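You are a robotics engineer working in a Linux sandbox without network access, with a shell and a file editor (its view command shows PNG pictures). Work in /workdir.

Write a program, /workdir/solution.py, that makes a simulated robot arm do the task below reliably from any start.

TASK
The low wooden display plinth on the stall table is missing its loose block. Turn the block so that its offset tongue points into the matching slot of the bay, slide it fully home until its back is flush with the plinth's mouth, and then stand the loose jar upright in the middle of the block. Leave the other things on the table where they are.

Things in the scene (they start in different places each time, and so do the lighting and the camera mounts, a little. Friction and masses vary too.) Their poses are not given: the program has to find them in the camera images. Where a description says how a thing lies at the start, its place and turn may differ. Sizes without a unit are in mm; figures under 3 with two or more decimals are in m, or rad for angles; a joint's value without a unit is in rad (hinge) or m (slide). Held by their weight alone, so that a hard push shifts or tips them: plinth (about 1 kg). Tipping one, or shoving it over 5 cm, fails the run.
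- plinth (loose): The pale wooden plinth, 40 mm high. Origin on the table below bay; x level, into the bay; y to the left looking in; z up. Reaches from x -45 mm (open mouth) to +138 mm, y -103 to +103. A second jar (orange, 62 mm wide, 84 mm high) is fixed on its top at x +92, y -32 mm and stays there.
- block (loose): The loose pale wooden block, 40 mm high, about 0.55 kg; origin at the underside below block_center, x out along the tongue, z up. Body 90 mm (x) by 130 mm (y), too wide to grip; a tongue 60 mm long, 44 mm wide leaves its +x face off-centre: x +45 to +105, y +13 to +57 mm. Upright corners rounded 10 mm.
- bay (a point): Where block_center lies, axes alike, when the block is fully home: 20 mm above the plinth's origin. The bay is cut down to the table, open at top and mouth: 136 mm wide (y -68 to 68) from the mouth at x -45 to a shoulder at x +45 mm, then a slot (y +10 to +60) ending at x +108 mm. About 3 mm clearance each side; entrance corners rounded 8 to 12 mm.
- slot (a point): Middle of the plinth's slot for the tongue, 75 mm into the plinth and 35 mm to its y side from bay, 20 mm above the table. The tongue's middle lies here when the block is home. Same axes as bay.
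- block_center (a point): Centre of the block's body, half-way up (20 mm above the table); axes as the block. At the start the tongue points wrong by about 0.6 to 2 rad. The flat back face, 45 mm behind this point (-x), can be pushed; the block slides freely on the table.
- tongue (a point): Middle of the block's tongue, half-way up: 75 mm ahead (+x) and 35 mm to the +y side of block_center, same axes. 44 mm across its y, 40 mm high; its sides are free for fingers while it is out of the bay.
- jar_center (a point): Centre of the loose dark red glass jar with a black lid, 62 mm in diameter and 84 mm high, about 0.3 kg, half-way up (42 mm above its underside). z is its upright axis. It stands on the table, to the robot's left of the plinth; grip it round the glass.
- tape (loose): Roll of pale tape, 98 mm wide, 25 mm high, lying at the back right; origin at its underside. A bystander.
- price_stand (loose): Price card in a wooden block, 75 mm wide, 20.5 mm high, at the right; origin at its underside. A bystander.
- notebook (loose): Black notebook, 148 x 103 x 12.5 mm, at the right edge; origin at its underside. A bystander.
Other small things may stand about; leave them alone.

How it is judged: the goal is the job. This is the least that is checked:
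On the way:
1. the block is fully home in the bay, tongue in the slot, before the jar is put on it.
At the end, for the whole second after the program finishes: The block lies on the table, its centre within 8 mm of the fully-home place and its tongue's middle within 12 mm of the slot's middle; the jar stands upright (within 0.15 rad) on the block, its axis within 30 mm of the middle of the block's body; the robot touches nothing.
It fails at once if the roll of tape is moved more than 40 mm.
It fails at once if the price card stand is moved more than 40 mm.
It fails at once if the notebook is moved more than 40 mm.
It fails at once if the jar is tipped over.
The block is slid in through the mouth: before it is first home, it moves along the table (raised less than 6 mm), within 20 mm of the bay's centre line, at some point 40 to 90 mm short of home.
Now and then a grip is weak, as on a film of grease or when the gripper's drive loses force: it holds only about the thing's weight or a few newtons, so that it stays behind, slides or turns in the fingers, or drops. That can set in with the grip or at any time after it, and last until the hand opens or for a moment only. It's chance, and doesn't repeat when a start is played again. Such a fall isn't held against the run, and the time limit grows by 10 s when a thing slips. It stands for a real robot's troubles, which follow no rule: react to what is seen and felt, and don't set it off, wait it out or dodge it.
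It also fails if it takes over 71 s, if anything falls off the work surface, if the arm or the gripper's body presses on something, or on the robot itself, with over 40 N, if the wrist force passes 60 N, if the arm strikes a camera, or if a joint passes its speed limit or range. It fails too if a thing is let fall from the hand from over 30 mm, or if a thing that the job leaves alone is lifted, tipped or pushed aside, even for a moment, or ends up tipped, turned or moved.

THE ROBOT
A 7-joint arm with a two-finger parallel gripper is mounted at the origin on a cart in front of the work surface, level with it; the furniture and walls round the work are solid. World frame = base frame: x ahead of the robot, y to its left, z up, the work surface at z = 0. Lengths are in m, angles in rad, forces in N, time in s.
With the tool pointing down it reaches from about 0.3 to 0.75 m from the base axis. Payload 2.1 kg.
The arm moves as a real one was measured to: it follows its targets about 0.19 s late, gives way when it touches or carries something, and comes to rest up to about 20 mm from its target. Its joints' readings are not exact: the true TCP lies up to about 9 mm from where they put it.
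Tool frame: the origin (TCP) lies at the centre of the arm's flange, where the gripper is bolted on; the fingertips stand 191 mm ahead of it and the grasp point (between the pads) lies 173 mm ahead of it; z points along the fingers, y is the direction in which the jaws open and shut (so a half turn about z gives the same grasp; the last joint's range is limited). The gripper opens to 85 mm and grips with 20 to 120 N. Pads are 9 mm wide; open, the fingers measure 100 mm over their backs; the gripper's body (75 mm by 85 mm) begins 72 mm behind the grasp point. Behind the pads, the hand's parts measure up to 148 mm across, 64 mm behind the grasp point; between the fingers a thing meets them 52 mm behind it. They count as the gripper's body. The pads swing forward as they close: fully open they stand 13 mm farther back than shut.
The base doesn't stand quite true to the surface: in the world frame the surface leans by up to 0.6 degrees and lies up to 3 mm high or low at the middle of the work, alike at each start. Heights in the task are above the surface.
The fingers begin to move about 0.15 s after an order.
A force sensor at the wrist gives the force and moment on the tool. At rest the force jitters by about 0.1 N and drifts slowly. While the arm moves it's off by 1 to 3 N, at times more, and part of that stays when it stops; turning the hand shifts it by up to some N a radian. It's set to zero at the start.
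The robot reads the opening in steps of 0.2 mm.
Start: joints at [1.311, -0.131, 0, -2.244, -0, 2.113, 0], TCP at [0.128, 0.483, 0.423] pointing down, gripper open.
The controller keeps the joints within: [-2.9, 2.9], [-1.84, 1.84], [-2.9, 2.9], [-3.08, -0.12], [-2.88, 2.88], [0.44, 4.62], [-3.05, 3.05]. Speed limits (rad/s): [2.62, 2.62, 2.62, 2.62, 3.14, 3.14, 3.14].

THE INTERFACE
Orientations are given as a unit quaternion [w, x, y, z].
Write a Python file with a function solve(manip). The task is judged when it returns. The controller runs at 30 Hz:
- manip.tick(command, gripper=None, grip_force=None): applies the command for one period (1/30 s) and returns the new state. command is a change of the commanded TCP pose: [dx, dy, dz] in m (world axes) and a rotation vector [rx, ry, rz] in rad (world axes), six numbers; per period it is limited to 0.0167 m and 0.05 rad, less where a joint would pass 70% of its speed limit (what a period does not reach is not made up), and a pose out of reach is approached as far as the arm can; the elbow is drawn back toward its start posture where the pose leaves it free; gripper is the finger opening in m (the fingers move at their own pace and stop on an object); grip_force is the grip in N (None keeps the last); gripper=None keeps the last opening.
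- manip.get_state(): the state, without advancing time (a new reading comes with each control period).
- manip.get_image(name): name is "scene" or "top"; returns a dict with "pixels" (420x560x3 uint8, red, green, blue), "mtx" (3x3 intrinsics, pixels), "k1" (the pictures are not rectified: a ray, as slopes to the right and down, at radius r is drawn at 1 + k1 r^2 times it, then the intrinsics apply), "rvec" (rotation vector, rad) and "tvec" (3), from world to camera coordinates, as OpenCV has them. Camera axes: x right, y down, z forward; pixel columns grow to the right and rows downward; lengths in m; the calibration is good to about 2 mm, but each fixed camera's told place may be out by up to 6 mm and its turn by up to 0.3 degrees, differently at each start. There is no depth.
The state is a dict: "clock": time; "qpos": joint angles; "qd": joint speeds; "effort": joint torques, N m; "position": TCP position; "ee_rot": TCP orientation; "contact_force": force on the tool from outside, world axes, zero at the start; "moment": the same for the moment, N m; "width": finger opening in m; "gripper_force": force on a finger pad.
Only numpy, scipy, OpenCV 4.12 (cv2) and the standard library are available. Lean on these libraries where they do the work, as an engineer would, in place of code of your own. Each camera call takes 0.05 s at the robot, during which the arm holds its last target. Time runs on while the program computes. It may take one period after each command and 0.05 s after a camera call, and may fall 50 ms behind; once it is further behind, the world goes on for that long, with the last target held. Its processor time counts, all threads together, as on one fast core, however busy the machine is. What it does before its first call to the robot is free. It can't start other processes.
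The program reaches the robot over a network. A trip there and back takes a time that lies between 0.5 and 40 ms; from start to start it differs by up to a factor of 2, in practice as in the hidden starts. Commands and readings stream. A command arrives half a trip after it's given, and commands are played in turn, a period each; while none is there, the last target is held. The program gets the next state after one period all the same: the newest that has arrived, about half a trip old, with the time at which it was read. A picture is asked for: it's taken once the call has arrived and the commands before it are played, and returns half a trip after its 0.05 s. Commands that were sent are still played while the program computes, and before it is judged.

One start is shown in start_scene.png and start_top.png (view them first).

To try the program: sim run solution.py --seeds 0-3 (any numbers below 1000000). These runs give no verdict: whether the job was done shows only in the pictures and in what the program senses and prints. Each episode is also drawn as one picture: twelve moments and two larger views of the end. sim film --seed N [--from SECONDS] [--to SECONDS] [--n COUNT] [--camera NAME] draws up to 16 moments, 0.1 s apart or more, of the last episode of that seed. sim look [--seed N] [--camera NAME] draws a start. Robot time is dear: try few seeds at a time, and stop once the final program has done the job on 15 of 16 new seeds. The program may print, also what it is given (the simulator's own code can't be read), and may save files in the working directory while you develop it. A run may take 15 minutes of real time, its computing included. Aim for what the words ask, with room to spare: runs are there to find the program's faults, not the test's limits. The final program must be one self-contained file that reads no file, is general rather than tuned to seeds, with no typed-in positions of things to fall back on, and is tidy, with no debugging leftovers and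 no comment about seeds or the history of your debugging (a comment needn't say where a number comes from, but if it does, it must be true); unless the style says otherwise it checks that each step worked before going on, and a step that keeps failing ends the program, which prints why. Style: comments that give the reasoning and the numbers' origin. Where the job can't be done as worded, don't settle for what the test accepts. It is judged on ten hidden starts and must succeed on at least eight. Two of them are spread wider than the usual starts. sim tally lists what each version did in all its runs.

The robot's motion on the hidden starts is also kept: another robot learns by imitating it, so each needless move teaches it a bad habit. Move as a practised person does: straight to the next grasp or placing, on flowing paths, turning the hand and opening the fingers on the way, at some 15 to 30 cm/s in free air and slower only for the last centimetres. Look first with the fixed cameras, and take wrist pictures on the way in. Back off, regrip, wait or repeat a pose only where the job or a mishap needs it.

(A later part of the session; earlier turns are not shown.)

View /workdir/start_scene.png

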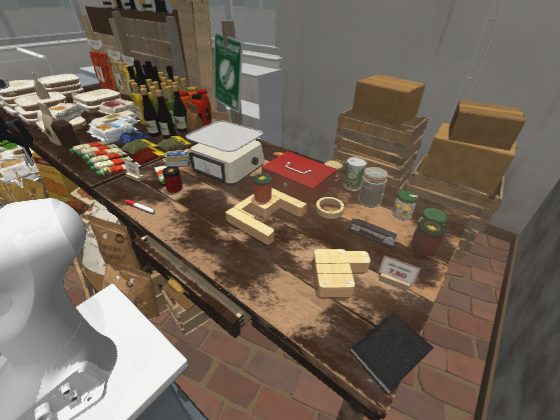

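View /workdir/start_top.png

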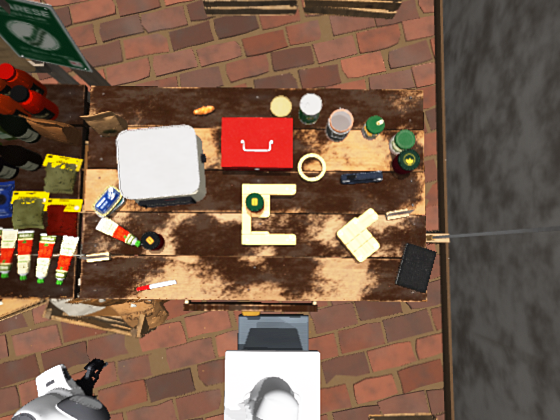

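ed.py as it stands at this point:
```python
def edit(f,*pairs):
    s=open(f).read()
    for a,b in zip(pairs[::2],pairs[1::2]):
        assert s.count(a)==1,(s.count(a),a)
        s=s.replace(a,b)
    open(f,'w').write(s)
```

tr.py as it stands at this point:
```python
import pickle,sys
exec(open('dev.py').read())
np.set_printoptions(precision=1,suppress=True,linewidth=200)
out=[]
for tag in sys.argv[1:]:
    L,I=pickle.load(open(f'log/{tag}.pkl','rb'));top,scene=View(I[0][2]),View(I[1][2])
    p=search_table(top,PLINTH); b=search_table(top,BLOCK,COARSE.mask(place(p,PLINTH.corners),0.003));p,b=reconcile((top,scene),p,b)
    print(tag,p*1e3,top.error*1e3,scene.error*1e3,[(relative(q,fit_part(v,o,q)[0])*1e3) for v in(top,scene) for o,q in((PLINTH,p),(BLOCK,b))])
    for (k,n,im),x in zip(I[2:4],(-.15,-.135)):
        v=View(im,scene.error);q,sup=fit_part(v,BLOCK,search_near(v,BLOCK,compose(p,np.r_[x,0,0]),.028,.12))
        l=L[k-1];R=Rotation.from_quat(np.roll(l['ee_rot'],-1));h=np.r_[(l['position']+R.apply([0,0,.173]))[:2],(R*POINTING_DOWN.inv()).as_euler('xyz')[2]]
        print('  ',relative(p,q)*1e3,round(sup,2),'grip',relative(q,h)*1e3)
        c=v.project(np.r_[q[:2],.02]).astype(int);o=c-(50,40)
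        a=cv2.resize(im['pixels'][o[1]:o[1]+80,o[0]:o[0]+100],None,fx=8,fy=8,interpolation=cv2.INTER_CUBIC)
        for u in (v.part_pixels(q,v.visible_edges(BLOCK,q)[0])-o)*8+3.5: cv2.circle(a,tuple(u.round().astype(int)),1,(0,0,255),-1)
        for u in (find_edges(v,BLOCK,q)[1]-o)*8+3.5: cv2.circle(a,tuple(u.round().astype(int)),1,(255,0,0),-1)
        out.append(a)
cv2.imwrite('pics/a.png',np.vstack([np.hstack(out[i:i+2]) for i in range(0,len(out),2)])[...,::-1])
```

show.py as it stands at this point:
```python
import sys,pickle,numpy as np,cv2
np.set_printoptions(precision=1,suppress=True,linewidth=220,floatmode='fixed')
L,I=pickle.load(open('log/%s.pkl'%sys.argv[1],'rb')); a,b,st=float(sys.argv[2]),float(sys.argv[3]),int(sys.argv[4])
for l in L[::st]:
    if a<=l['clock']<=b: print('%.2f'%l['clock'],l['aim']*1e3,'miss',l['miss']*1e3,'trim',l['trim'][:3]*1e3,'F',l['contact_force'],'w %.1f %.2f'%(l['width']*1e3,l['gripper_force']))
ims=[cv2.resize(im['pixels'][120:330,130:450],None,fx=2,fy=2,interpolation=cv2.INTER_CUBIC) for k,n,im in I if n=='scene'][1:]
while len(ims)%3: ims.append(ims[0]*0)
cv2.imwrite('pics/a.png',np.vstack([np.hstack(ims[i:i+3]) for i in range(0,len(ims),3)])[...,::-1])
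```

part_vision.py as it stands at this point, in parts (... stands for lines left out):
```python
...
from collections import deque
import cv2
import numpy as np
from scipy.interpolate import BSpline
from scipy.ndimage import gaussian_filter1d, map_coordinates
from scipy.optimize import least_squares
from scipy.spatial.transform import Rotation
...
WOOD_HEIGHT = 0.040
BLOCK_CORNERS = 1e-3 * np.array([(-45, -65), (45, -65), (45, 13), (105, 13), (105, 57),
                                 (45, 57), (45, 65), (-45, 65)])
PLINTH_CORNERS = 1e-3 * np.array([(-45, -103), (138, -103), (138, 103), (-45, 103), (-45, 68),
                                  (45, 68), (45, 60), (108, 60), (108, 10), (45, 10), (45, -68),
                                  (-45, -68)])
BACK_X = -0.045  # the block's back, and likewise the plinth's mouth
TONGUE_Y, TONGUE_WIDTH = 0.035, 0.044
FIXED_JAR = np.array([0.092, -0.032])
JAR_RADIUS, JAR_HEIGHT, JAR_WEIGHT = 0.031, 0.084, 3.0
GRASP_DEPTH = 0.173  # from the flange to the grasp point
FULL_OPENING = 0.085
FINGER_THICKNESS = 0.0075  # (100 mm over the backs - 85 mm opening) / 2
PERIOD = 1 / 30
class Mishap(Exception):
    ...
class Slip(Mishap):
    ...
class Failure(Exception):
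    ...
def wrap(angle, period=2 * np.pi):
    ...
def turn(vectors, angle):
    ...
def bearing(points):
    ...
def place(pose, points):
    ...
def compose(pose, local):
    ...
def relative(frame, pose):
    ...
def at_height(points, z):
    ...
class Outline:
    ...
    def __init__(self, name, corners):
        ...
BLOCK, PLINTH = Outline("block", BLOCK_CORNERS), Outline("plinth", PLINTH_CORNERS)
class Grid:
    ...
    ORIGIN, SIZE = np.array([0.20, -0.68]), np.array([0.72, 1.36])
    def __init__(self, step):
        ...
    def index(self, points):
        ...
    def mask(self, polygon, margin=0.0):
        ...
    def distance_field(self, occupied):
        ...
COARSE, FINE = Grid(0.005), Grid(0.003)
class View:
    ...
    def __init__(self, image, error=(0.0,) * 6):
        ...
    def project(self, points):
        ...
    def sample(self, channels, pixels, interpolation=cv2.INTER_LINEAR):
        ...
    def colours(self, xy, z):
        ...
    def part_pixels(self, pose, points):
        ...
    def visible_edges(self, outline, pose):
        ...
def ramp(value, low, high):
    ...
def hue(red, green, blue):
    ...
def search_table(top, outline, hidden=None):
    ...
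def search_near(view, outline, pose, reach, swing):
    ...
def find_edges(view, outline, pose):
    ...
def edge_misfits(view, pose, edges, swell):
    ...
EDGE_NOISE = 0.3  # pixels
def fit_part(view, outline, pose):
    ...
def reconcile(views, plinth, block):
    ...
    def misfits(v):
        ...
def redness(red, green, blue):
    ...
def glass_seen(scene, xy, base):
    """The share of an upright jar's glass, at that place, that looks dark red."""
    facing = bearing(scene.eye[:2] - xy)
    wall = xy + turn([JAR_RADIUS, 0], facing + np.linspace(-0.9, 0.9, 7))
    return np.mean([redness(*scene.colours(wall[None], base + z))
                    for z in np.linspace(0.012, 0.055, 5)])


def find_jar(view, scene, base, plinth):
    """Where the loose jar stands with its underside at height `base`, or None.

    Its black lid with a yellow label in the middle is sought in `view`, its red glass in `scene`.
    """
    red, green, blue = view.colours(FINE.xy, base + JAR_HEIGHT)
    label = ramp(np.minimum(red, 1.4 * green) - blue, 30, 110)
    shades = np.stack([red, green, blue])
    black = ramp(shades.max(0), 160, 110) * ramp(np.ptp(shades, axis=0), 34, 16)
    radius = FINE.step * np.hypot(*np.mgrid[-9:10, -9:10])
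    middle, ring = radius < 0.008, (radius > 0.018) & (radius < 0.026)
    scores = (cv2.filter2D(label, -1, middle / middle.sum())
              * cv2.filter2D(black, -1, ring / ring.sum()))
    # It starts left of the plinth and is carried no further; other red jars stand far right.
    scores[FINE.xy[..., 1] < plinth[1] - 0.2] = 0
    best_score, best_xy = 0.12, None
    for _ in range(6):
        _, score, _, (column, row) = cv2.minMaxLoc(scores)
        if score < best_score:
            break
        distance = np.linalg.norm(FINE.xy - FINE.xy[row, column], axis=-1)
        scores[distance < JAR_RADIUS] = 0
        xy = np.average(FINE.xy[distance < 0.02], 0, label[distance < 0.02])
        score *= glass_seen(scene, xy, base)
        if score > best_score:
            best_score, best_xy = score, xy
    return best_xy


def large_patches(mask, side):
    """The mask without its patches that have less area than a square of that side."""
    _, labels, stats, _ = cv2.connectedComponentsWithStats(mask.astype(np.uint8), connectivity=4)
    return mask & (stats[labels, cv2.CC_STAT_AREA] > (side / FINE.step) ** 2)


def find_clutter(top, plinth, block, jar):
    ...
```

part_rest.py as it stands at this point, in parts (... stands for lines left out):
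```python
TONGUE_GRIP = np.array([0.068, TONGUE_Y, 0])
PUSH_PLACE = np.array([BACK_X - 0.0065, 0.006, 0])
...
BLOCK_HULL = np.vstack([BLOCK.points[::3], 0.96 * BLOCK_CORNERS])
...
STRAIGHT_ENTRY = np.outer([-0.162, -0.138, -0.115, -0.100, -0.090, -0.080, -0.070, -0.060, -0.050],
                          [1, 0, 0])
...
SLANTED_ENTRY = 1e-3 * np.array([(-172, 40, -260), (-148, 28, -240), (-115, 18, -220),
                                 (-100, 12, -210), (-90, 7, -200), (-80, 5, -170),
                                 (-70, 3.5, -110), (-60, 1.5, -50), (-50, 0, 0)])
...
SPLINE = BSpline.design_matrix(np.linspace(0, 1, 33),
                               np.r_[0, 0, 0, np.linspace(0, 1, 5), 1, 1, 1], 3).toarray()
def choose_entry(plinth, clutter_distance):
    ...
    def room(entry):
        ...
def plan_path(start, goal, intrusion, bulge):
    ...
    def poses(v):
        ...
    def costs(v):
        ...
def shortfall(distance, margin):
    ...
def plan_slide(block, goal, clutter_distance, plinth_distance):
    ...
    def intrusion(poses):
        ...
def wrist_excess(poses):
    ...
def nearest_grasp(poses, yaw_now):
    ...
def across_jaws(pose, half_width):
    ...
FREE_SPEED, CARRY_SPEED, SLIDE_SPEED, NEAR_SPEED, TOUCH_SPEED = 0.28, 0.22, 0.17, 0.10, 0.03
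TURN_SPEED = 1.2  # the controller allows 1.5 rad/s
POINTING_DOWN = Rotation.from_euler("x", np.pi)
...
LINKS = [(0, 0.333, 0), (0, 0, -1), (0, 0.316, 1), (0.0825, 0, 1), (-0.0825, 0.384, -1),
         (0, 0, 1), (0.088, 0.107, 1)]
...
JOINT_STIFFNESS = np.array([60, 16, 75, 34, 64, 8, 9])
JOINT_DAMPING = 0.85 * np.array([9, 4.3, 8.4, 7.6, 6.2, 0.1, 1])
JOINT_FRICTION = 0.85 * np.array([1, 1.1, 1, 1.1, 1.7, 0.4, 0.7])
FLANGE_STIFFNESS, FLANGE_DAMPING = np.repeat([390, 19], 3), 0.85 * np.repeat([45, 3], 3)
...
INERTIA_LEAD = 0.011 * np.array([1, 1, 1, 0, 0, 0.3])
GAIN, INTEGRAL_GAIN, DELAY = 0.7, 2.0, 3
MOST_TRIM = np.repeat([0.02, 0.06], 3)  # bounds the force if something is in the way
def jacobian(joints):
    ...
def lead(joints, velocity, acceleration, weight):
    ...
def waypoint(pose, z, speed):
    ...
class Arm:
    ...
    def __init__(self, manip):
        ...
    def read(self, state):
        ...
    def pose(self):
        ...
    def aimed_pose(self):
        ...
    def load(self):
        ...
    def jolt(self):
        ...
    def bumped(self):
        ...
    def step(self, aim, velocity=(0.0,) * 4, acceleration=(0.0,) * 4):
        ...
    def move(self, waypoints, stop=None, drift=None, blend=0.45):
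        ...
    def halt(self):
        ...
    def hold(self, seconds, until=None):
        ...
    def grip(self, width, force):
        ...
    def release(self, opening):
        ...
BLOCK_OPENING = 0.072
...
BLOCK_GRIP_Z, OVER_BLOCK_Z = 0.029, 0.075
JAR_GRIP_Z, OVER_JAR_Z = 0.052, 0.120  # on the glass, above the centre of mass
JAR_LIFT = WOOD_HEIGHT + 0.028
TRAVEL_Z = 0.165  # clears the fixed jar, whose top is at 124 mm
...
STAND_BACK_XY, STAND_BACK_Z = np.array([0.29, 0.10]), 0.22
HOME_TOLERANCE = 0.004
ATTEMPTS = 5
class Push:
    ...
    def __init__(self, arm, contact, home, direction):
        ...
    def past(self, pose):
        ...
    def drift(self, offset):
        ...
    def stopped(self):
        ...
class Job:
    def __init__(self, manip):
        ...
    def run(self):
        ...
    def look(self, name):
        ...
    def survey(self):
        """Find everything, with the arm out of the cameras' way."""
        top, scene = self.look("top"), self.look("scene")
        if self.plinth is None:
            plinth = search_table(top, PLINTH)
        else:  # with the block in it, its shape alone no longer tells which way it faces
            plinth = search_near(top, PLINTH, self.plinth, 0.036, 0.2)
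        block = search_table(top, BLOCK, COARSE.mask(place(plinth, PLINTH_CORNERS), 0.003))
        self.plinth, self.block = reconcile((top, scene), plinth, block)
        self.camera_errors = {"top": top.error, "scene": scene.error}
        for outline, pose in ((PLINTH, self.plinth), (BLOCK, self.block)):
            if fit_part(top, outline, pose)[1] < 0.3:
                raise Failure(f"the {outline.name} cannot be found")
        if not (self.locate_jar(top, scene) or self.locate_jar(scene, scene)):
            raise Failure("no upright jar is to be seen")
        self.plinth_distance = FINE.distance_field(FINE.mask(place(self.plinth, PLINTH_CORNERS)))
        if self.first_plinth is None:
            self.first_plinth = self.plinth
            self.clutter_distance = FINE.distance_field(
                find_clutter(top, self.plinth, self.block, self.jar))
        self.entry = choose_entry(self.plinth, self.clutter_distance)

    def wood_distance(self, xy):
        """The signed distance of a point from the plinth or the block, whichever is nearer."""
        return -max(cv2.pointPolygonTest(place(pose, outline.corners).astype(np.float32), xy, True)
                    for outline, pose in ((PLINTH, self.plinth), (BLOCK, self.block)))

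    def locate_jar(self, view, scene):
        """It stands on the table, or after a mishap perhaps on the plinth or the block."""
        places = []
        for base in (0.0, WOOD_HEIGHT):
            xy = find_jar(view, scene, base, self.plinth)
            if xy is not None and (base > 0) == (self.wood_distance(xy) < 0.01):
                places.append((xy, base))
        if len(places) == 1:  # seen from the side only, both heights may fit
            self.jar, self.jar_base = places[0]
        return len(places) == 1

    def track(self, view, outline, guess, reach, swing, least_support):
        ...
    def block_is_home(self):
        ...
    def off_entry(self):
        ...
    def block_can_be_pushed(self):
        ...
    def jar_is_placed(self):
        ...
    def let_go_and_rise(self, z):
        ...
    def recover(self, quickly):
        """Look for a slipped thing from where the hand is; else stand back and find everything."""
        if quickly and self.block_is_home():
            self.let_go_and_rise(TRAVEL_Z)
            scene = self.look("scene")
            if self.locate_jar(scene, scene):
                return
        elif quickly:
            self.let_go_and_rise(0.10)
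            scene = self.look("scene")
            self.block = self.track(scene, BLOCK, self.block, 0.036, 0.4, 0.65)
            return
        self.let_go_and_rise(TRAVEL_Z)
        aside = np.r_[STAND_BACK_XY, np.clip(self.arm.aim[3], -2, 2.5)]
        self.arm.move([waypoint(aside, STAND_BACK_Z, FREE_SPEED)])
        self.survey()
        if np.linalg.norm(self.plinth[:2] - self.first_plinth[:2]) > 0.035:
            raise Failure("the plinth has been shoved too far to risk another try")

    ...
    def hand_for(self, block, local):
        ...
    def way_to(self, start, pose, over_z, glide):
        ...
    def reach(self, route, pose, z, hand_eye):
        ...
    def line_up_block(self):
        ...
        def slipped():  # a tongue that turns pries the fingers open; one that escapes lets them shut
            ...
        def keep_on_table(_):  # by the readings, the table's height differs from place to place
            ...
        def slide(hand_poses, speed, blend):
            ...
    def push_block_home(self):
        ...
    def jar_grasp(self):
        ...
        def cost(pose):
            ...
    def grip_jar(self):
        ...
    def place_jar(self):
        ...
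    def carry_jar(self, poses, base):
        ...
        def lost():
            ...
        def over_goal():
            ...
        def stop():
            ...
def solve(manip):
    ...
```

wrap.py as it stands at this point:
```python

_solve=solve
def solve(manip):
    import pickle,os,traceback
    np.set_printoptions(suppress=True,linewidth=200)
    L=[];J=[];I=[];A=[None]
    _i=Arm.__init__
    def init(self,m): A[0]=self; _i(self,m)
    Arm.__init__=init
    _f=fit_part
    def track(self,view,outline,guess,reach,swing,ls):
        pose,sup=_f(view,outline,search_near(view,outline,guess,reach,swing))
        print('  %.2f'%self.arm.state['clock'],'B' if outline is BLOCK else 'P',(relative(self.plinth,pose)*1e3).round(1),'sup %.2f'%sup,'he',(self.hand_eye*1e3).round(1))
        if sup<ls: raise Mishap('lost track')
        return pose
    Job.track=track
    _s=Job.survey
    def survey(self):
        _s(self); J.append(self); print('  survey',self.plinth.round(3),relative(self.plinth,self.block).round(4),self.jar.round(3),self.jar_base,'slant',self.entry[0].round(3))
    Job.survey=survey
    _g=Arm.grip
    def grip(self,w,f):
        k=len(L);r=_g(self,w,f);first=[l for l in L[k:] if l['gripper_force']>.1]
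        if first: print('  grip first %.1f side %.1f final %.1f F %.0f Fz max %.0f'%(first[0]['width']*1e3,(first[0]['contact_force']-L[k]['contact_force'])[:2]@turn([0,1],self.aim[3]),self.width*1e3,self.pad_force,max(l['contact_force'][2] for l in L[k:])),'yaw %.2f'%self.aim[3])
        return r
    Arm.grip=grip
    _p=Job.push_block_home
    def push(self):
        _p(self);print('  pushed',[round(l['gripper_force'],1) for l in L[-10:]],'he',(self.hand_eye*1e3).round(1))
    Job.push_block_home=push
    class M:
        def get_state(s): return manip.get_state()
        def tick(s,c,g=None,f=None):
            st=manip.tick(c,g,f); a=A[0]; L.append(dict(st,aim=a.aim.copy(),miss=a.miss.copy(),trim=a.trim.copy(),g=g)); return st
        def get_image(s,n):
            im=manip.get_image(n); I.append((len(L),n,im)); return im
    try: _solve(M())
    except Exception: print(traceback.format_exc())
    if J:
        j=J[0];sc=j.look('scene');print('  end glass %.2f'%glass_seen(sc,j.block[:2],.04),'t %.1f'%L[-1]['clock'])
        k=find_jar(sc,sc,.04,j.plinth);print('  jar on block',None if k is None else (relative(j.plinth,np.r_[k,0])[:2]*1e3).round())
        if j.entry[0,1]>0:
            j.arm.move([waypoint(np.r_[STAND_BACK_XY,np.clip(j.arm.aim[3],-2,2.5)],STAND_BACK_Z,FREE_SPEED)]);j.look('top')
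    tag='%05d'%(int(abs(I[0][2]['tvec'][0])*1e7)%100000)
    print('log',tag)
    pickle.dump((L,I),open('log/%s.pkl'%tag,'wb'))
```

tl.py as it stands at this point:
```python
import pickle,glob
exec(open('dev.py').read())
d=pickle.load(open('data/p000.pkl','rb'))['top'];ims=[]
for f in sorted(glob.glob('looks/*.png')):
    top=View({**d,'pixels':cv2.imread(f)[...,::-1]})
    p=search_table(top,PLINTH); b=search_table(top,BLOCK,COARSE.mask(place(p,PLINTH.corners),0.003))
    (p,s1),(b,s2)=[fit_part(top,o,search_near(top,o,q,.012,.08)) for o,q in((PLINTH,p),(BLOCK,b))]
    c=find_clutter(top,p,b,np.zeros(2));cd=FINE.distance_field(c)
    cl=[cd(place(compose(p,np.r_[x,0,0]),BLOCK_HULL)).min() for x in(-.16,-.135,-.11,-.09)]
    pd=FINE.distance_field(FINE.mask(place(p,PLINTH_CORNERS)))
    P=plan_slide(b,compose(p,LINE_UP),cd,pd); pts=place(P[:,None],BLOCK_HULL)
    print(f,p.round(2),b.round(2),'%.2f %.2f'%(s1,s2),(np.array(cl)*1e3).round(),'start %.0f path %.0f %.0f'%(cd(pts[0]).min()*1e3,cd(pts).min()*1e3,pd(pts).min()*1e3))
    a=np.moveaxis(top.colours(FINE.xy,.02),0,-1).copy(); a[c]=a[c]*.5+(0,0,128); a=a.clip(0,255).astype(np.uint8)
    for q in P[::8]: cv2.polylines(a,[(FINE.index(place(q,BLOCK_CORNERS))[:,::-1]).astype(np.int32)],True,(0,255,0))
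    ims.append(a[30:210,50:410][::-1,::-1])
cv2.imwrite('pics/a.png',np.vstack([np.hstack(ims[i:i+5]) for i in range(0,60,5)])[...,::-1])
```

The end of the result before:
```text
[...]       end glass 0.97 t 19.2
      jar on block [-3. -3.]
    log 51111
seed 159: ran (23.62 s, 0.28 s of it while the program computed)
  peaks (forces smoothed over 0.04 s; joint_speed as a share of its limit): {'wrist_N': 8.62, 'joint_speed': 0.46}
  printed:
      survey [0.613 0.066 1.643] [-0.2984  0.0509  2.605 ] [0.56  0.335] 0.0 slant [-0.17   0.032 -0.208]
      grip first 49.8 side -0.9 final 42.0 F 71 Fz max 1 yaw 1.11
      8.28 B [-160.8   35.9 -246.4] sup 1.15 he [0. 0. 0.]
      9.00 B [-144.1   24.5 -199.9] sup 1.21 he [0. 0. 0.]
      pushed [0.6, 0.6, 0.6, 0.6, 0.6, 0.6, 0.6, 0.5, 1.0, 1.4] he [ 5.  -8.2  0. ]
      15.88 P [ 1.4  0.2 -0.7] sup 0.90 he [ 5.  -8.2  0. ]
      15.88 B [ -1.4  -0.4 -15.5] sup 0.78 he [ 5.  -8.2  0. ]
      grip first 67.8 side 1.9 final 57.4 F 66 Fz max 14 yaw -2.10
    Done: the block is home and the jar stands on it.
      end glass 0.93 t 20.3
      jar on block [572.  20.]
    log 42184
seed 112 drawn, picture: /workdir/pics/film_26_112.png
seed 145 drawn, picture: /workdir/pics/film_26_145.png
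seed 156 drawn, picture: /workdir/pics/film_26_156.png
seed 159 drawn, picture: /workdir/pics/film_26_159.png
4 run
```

```bash
cd /workdir; cat > cmp.py <<'E'
import pickle,sys
exec(open('dev.py').read())
rows=[]
for tag in sys.argv[1:]:
    L,I=pickle.load(open(f'log/{tag}.pkl','rb'));T=[im for k,n,im in I if n=='top']
    A=[np.moveaxis(View(t).colours(Grid(.0012).xy[180:520,380:760],.02),0,-1)[::-1,::-1] for t in (T[0],T[-1])]
    S=[im for k,n,im in I if n=='scene'][-1]['pixels'][140:276,170:322]
    rows.append(np.hstack(A+[abs(A[0]-A[1])*2,cv2.resize(S,(380,340),interpolation=cv2.INTER_CUBIC)]).clip(0,255).astype(np.uint8))
cv2.imwrite('pics/a.png',np.vstack(rows)[...,::-1])
E
python3 cmp.py 27183 65528 51111 42184; python3 show.py 51111 10.0 11.6 2 >/dev/null; python3 cmp.py 27183 65528 51111 42184
```

View /workdir/pics/a.png

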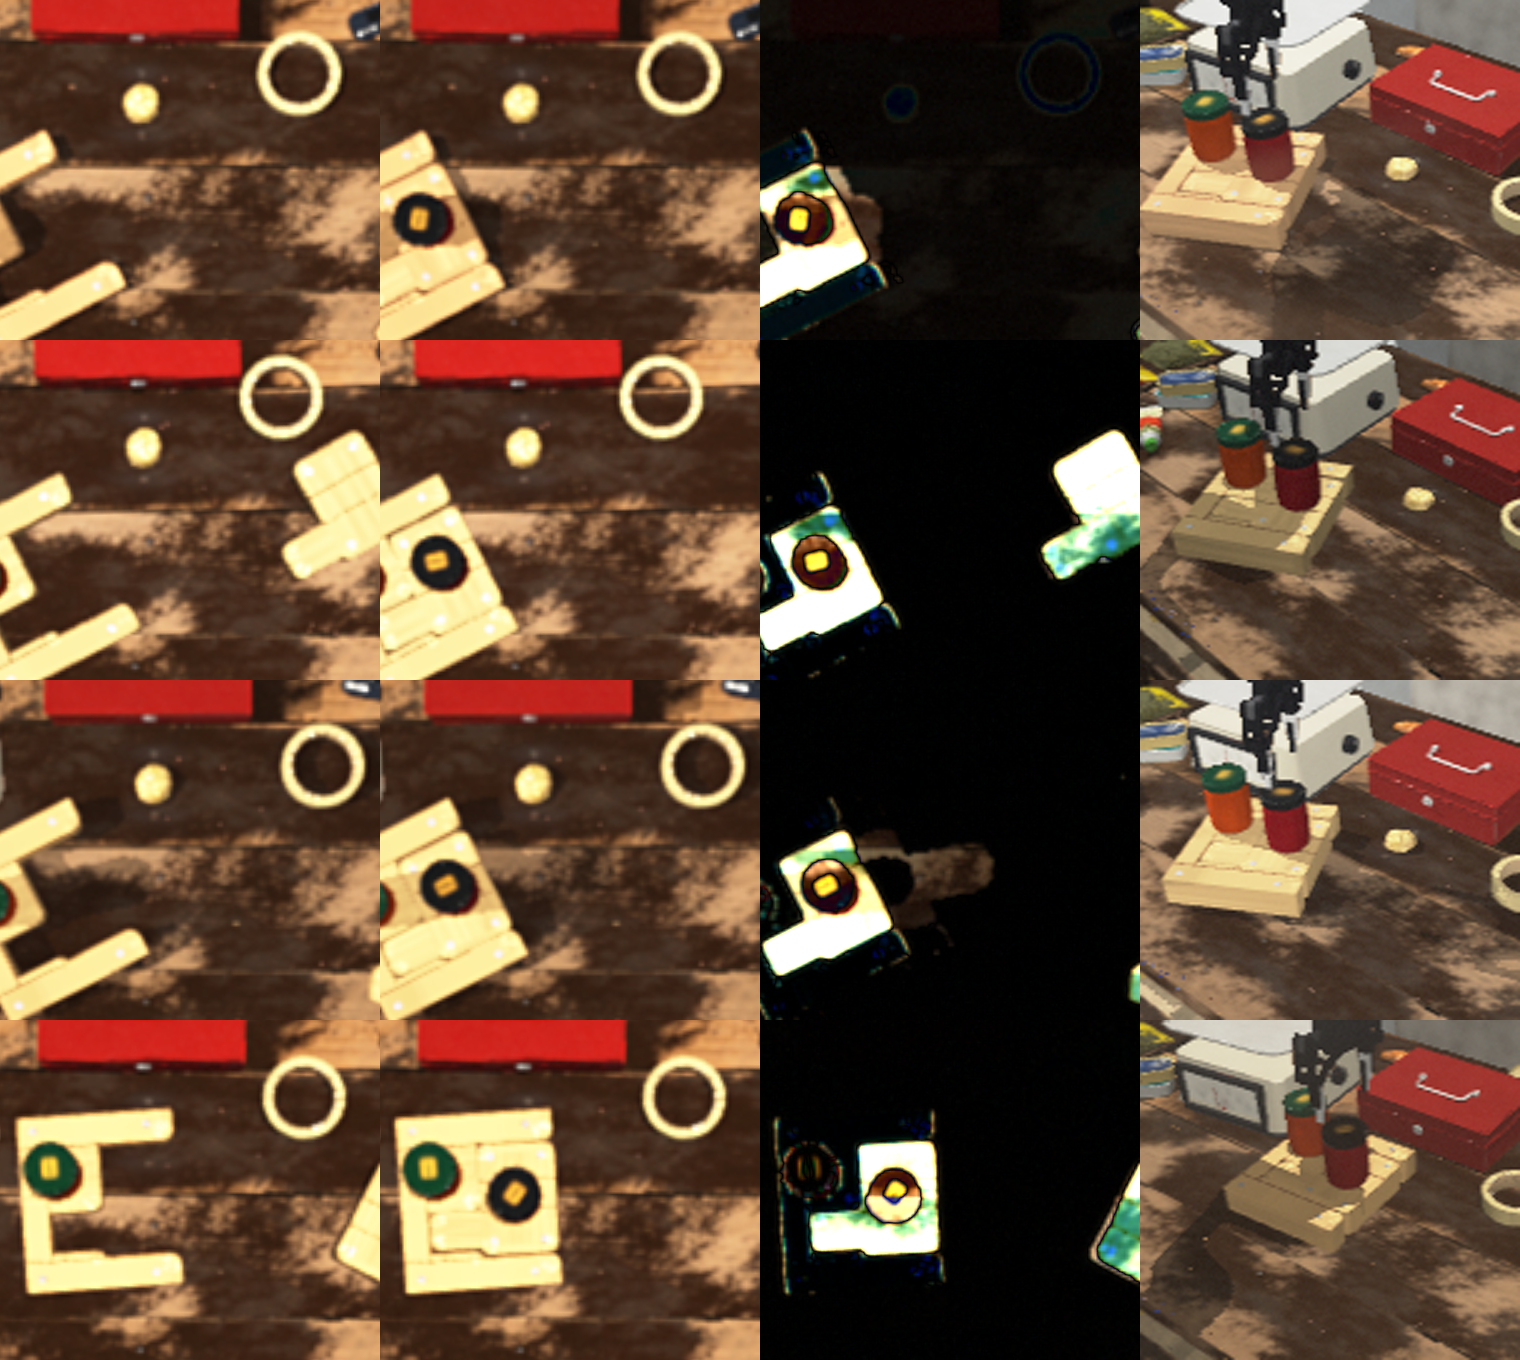

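```bash
cd /workdir; python3 - <<'E'
from ed import edit
s=open('part_vision.py').read()
a=s.index("def find_jar");b=s.index("def large_patches")
s=s[:a]+'''def find_jar(view, scene, base, region):
    """Where the loose jar stands within a mask, its underside at height `base`; or None.

    Its black lid with a yellow label in the middle is sought in `view`, its red glass in `scene`.
    """
    red, green, blue = shades = view.colours(FINE.xy, base + JAR_HEIGHT)
    label = ramp(np.minimum(red, 1.4 * green) - blue, 25, 90)
    black = ramp(shades.max(0), 160, 110) * ramp(np.ptp(shades, axis=0), 34, 16)
    radius = FINE.step * np.hypot(*np.mgrid[-9:10, -9:10])
    middle, ring = radius < 0.008, (radius > 0.018) & (radius < 0.026)
    scores = (cv2.filter2D(label, -1, middle / middle.sum())
              * cv2.filter2D(black, -1, ring / ring.sum()) * region)
    # Seen from above the lid is proof enough, and the fixed jar may hide the glass.
    without_glass = 0.0 if view is scene else 0.4
    best_score, best_xy = 0.12, None
    for _ in range(6):
        _, score, _, (column, row) = cv2.minMaxLoc(scores)
        if score < best_score:
            break
        distance = np.linalg.norm(FINE.xy - FINE.xy[row, column], axis=-1)
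        scores[distance < JAR_RADIUS] = 0
        xy = np.average(FINE.xy[distance < 0.02], 0, label[distance < 0.02])
        score *= max(glass_seen(scene, xy, base), without_glass)
        if score > best_score:
            best_score, best_xy = score, xy
    return best_xy


'''+s[b:]
open('part_vision.py','w').write(s)
edit('part_rest.py',
'''        if not (self.locate_jar(top, scene) or self.locate_jar(scene, scene)):
''','''        # The jar starts left of the plinth and is carried no further; others stand far right.
        if not self.locate_jar(top, scene, FINE.xy[..., 1] > self.plinth[1] - 0.2):
''',
"def locate_jar(self, view, scene):","def locate_jar(self, view, scene, region):",
"find_jar(view, scene, base, self.plinth)","find_jar(view, scene, base, region)",
"            if self.locate_jar(scene, scene):","""            near_hand = np.linalg.norm(FINE.xy - self.arm.point[:2], axis=-1) < 0.06
            if self.locate_jar(scene, scene, near_hand):""")
edit('wrap.py',"find_jar(sc,sc,.04,j.plinth)","find_jar(sc,sc,.04,np.linalg.norm(FINE.xy-j.block[:2],axis=-1)<.06)",
"            st=manip.tick(c,g,f);","""            g=FAULT(g,A[0],L,J)
            st=manip.tick(c,g,f);""",
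"_solve=solve\n","_solve=solve\nFAULT=lambda g,a,L,J:g\n")
E
cat part_vision.py part_rest.py wrap.py > dev.py
cat > tl2.py <<'E'
import pickle,glob
exec(open('dev.py').read())
d=pickle.load(open('data/p000.pkl','rb'))['top'];ims=[]
for f in sorted(glob.glob('looks/*.png')):
    top=View({**d,'pixels':cv2.imread(f)[...,::-1]})
    p=search_table(top,PLINTH); b=search_table(top,BLOCK,COARSE.mask(place(p,PLINTH.corners),0.003))
    (p,s1),(b,s2)=[fit_part(top,o,search_near(top,o,q,.012,.08)) for o,q in((PLINTH,p),(BLOCK,b))]
    red, green, blue = shades = top.colours(FINE.xy, JAR_HEIGHT)
    label = ramp(np.minimum(red, 1.4 * green) - blue, 25, 90)
    black = ramp(shades.max(0), 160, 110) * ramp(np.ptp(shades, axis=0), 34, 16)
    radius = FINE.step * np.hypot(*np.mgrid[-9:10, -9:10])
    middle, ring = radius < 0.008, (radius > 0.018) & (radius < 0.026)
    sc = (cv2.filter2D(label, -1, middle / middle.sum())* cv2.filter2D(black, -1, ring / ring.sum()) * (FINE.xy[...,1]>p[1]-.2))
    o=[]
    for i in range(2):
        _,s,_,(c,r)=cv2.minMaxLoc(sc);o.append((round(s,2),FINE.xy[r,c].round(2)));sc[np.linalg.norm(FINE.xy-FINE.xy[r,c],axis=-1)<.031]=0
        if i==0:j=FINE.xy[r,c]
    c=find_clutter(top,p,b,j);cd=FINE.distance_field(c);e=choose_entry(p,cd)
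    class Jb: plinth=p;jar=j;clutter_distance=staticmethod(cd);plinth_distance=staticmethod(FINE.distance_field(FINE.mask(place(p,PLINTH_CORNERS))))
    class A: aim=np.r_[0,0,0,p[2]]
    Jb.arm=A;g=Job.jar_grasp(Jb)
    P=plan_slide(b,compose(p,e[0]),cd,Jb.plinth_distance)
    print(f[6:9],o,'fixed d %.3f'%np.linalg.norm(j-place(p,FIXED_JAR)),'slant %.1f'%(e[0,1]/.04),'turn %.2f'%(g[2]-p[2]))
    a=np.moveaxis(top.colours(FINE.xy,.02),0,-1).copy(); a[c]=a[c]*.5+(0,0,128); a=a.clip(0,255).astype(np.uint8)
    fj=place(p,FIXED_JAR);Q,_=plan_path(g,p,lambda q:shortfall(np.linalg.norm(q[:,:2]-fj,axis=1),.097),turn([0,.1],p[2]))
    ln=lambda x,cl,col:cv2.polylines(a,[FINE.index(x)[:,::-1].astype(np.int32)],cl,col)
    for q in P[::8]: ln(place(q,BLOCK_CORNERS),True,(0,255,0))
    ln(Q[:,:2],False,(255,0,0));ln(across_jaws(g,.074),False,(0,255,255))
    ims.append(a[30:210,50:410][::-1,::-1])
cv2.imwrite('pics/a.png',np.vstack([np.hstack(ims[i:i+5]) for i in range(0,60,5)])[...,::-1])
E
python3 tl2.py | sed 's/array//g'
```

View /workdir/pics/a.png

```text
100 [(0.93, ([0.51, 0.38])), (0.36, ([0.3 , 0.11]))] fixed d 0.261 slant 0.0 turn 0.00
101 [(1.0, ([0.53, 0.3 ])), (0.31, ([0.3, 0.1]))] fixed d 0.230 slant 0.0 turn 0.00
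102 [(1.0, ([0.51, 0.37])), (0.52, ([0.53, 0.18]))] fixed d 0.198 slant 0.0 turn 0.00
103 [(1.0, ([0.48, 0.4 ])), (0.44, ([0.77, 0.25]))] fixed d 0.197 slant 0.0 turn 0.00
104 [(1.0, ([0.5 , 0.36])), (0.31, ([0.64, 0.43]))] fixed d 0.136 slant 0.0 turn 0.00
105 [(1.0, ([0.55, 0.33])), (0.36, ([0.79, 0.23]))] fixed d 0.205 slant 0.0 turn 0.00
106 [(1.0, ([0.57, 0.34])), (0.42, ([0.92, 0.64]))] fixed d 0.191 slant 0.0 turn 0.60
107 [(1.0, ([0.46, 0.33])), (0.39, ([0.29, 0.06]))] fixed d 0.317 slant 0.0 turn 0.45
108 [(1.0, ([0.54, 0.31])), (0.47, ([0.8 , 0.22]))] fixed d 0.259 slant 0.0 turn 0.00
109 [(1.0, ([0.43, 0.5 ])), (0.39, ([0.92, 0.62]))] fixed d 0.402 slant 0.0 turn -0.75
110 [(1.0, ([0.57, 0.32])), (0.39, ([0.29, 0.09]))] fixed d 0.156 slant 0.0 turn -0.60
111 [(1.0, ([0.48, 0.38])), (0.47, ([0.29, 0.04]))] fixed d 0.201 slant 0.0 turn 0.00
112 [(1.0, ([0.44, 0.43])), (0.28, ([0.61, 0.42]))] fixed d 0.198 slant 1.0 turn 0.60
113 [(1.0, ([0.52, 0.44])), (0.49, ([ 0.92, -0.19]))] fixed d 0.407 slant 0.0 turn 0.00
114 [(1.0, ([0.42, 0.26])), (0.31, ([0.64, 0.44]))] fixed d 0.120 slant 0.0 turn 0.00
115 [(0.84, ([0.52, 0.31])), (0.4, ([0.78, 0.23]))] fixed d 0.185 slant 0.0 turn -1.20
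116 [(1.0, ([0.54, 0.39])), (0.3, ([0.64, 0.46]))] fixed d 0.250 slant 0.0 turn 0.00
117 [(1.0, ([0.52, 0.39])), (0.44, ([0.31, 0.06]))] fixed d 0.367 slant 0.0 turn 0.00
118 [(1.0, ([0.43, 0.5 ])), (0.37, ([0.92, 0.62]))] fixed d 0.428 slant 0.0 turn -0.60
119 [(1.0, ([0.53, 0.31])), (0.42, ([0.77, 0.26]))] fixed d 0.127 slant 0.0 turn 0.00
120 [(1.0, ([0.58, 0.44])), (0.67, ([ 0.92, -0.18]))] fixed d 0.402 slant 0.0 turn 1.05
121 [(1.0, ([0.48, 0.46])), (0.45, ([0.52, 0.21]))] fixed d 0.258 slant 0.0 turn 0.00
122 [(1.0, ([0.5 , 0.38])), (0.33, ([0.2 , 0.13]))] fixed d 0.236 slant 0.0 turn 0.00
123 [(1.0, ([0.55, 0.32])), (0.55, ([0.32, 0.1 ]))] fixed d 0.153 slant 0.0 turn 0.00
124 [(1.0, ([0.48, 0.34])), (0.32, ([0.76, 0.22]))] fixed d 0.288 slant 0.0 turn 0.00
125 [(1.0, ([0.57, 0.38])), (0.35, ([ 0.92, -0.22]))] fixed d 0.332 slant 0.0 turn -0.30
126 [(1.0, ([0.57, 0.42])), (0.41, ([0.31, 0.11]))] fixed d 0.258 slant 0.0 turn 0.45
127 [(1.0, ([0.61, 0.35])), (0.41, ([0.31, 0.05]))] fixed d 0.218 slant 0.0 turn -1.05
128 [(1.0, ([0.44, 0.49])), (0.4, ([0.32, 0.03]))] fixed d 0.223 slant 0.0 turn -0.75
129 [(1.0, ([0.59, 0.42])), (0.42, ([0.29, 0.11]))] fixed d 0.354 slant 0.0 turn 0.90
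130 [(1.0, ([0.46, 0.31])), (0.4, ([0.32, 0.1 ]))] fixed d 0.280 slant 0.0 turn 0.00
131 [(1.0, ([0.48, 0.47])), (0.35, ([0.32, 0.08]))] fixed d 0.349 slant 0.0 turn -0.30
132 [(1.0, ([0.59, 0.38])), (0.52, ([0.32, 0.12]))] fixed d 0.201 slant 0.0 turn 0.00
133 [(1.0, ([0.45, 0.37])), (0.36, ([ 0.84, -0.2 ]))] fixed d 0.325 slant 0.0 turn -0.75
134 [(1.0, ([0.47, 0.41])), (0.54, ([0.28, 0.05]))] fixed d 0.240 slant 0.0 turn 0.00
135 [(0.99, ([0.58, 0.29])), (0.27, ([0.59, 0.12]))] fixed d 0.182 slant 0.0 turn 0.00
136 [(0.99, ([0.57, 0.35])), (0.41, ([0.31, 0.09]))] fixed d 0.222 slant 0.0 turn 0.00
137 [(1.0, ([0.47, 0.29])), (0.39, ([0.31, 0.07]))] fixed d 0.184 slant 0.0 turn 0.00
138 [(1.0, ([0.5 , 0.42])), (0.41, ([0.29, 0.08]))] fixed d 0.259 slant 0.6 turn 0.00
139 [(1.0, ([0.58, 0.33])), (0.4, ([0.92, 0.61]))] fixed d 0.260 slant 0.0 turn -0.15
140 [(1.0, ([0.46, 0.39])), (0.56, ([0.3 , 0.11]))] fixed d 0.217 slant 0.0 turn 0.45
141 [(1.0, ([0.47, 0.36])), (0.48, ([0.28, 0.11]))] fixed d 0.235 slant 0.0 turn 0.00
142 [(1.0, ([0.57, 0.39])), (0.41, ([0.29, 0.09]))] fixed d 0.215 slant 0.0 turn -0.75
143 [(1.0, ([0.55, 0.39])), (0.4, ([0.92, 0.62]))] fixed d 0.245 slant 0.0 turn 0.00
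144 [(1.0, ([0.57, 0.38])), (0.3, ([0.63, 0.45]))] fixed d 0.284 slant 0.0 turn -0.45
145 [(1.0, ([0.58, 0.44])), (0.31, ([0.66, 0.45]))] fixed d 0.166 slant 1.0 turn 0.00
146 [(1.0, ([0.52, 0.26])), (0.36, ([ 0.92, -0.17]))] fixed d 0.216 slant 0.0 turn 0.00
147 [(1.0, ([0.53, 0.33])), (0.39, ([0.29, 0.08]))] fixed d 0.164 slant 0.0 turn 0.00
148 [(1.0, ([0.5, 0.4])), (0.41, ([0.31, 0.06]))] fixed d 0.213 slant 0.0 turn -0.30
149 [(1.0, ([0.57, 0.39])), (0.34, ([0.78, 0.24]))] fixed d 0.258 slant 0.0 turn -0.30
150 [(1.0, ([0.52, 0.35])), (0.38, ([0.92, 0.62]))] fixed d 0.111 slant 0.0 turn 0.00
151 [(1.0, ([0.52, 0.33])), (0.37, ([0.32, 0.05]))] fixed d 0.285 slant 0.0 turn 0.60
152 [(1.0, ([0.56, 0.38])), (0.41, ([0.3 , 0.07]))] fixed d 0.300 slant 0.0 turn 0.00
153 [(1.0, ([0.55, 0.4 ])), (0.39, ([0.3 , 0.09]))] fixed d 0.160 slant 0.0 turn 0.00
154 [(1.0, ([0.52, 0.39])), (0.52, ([0.3 , 0.09]))] fixed d 0.149 slant 0.0 turn 0.00
155 [(1.0, ([0.57, 0.39])), (0.45, ([0.3 , 0.09]))] fixed d 0.251 slant 1.0 turn 0.00
156 [(1.0, ([0.5 , 0.35])), (0.28, ([0.91, 0.62]))] fixed d 0.112 slant 1.0 turn 0.00
157 [(1.0, ([0.47, 0.35])), (0.39, ([0.78, 0.25]))] fixed d 0.270 slant 0.6 turn 0.30
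158 [(0.98, ([0.51, 0.36])), (0.35, ([0.55, 0.2 ]))] fixed d 0.173 slant 0.0 turn -0.30
159 [(1.0, ([0.56, 0.33])), (0.39, ([0.29, 0.05]))] fixed d 0.186 slant 0.8 turn -0.60
```

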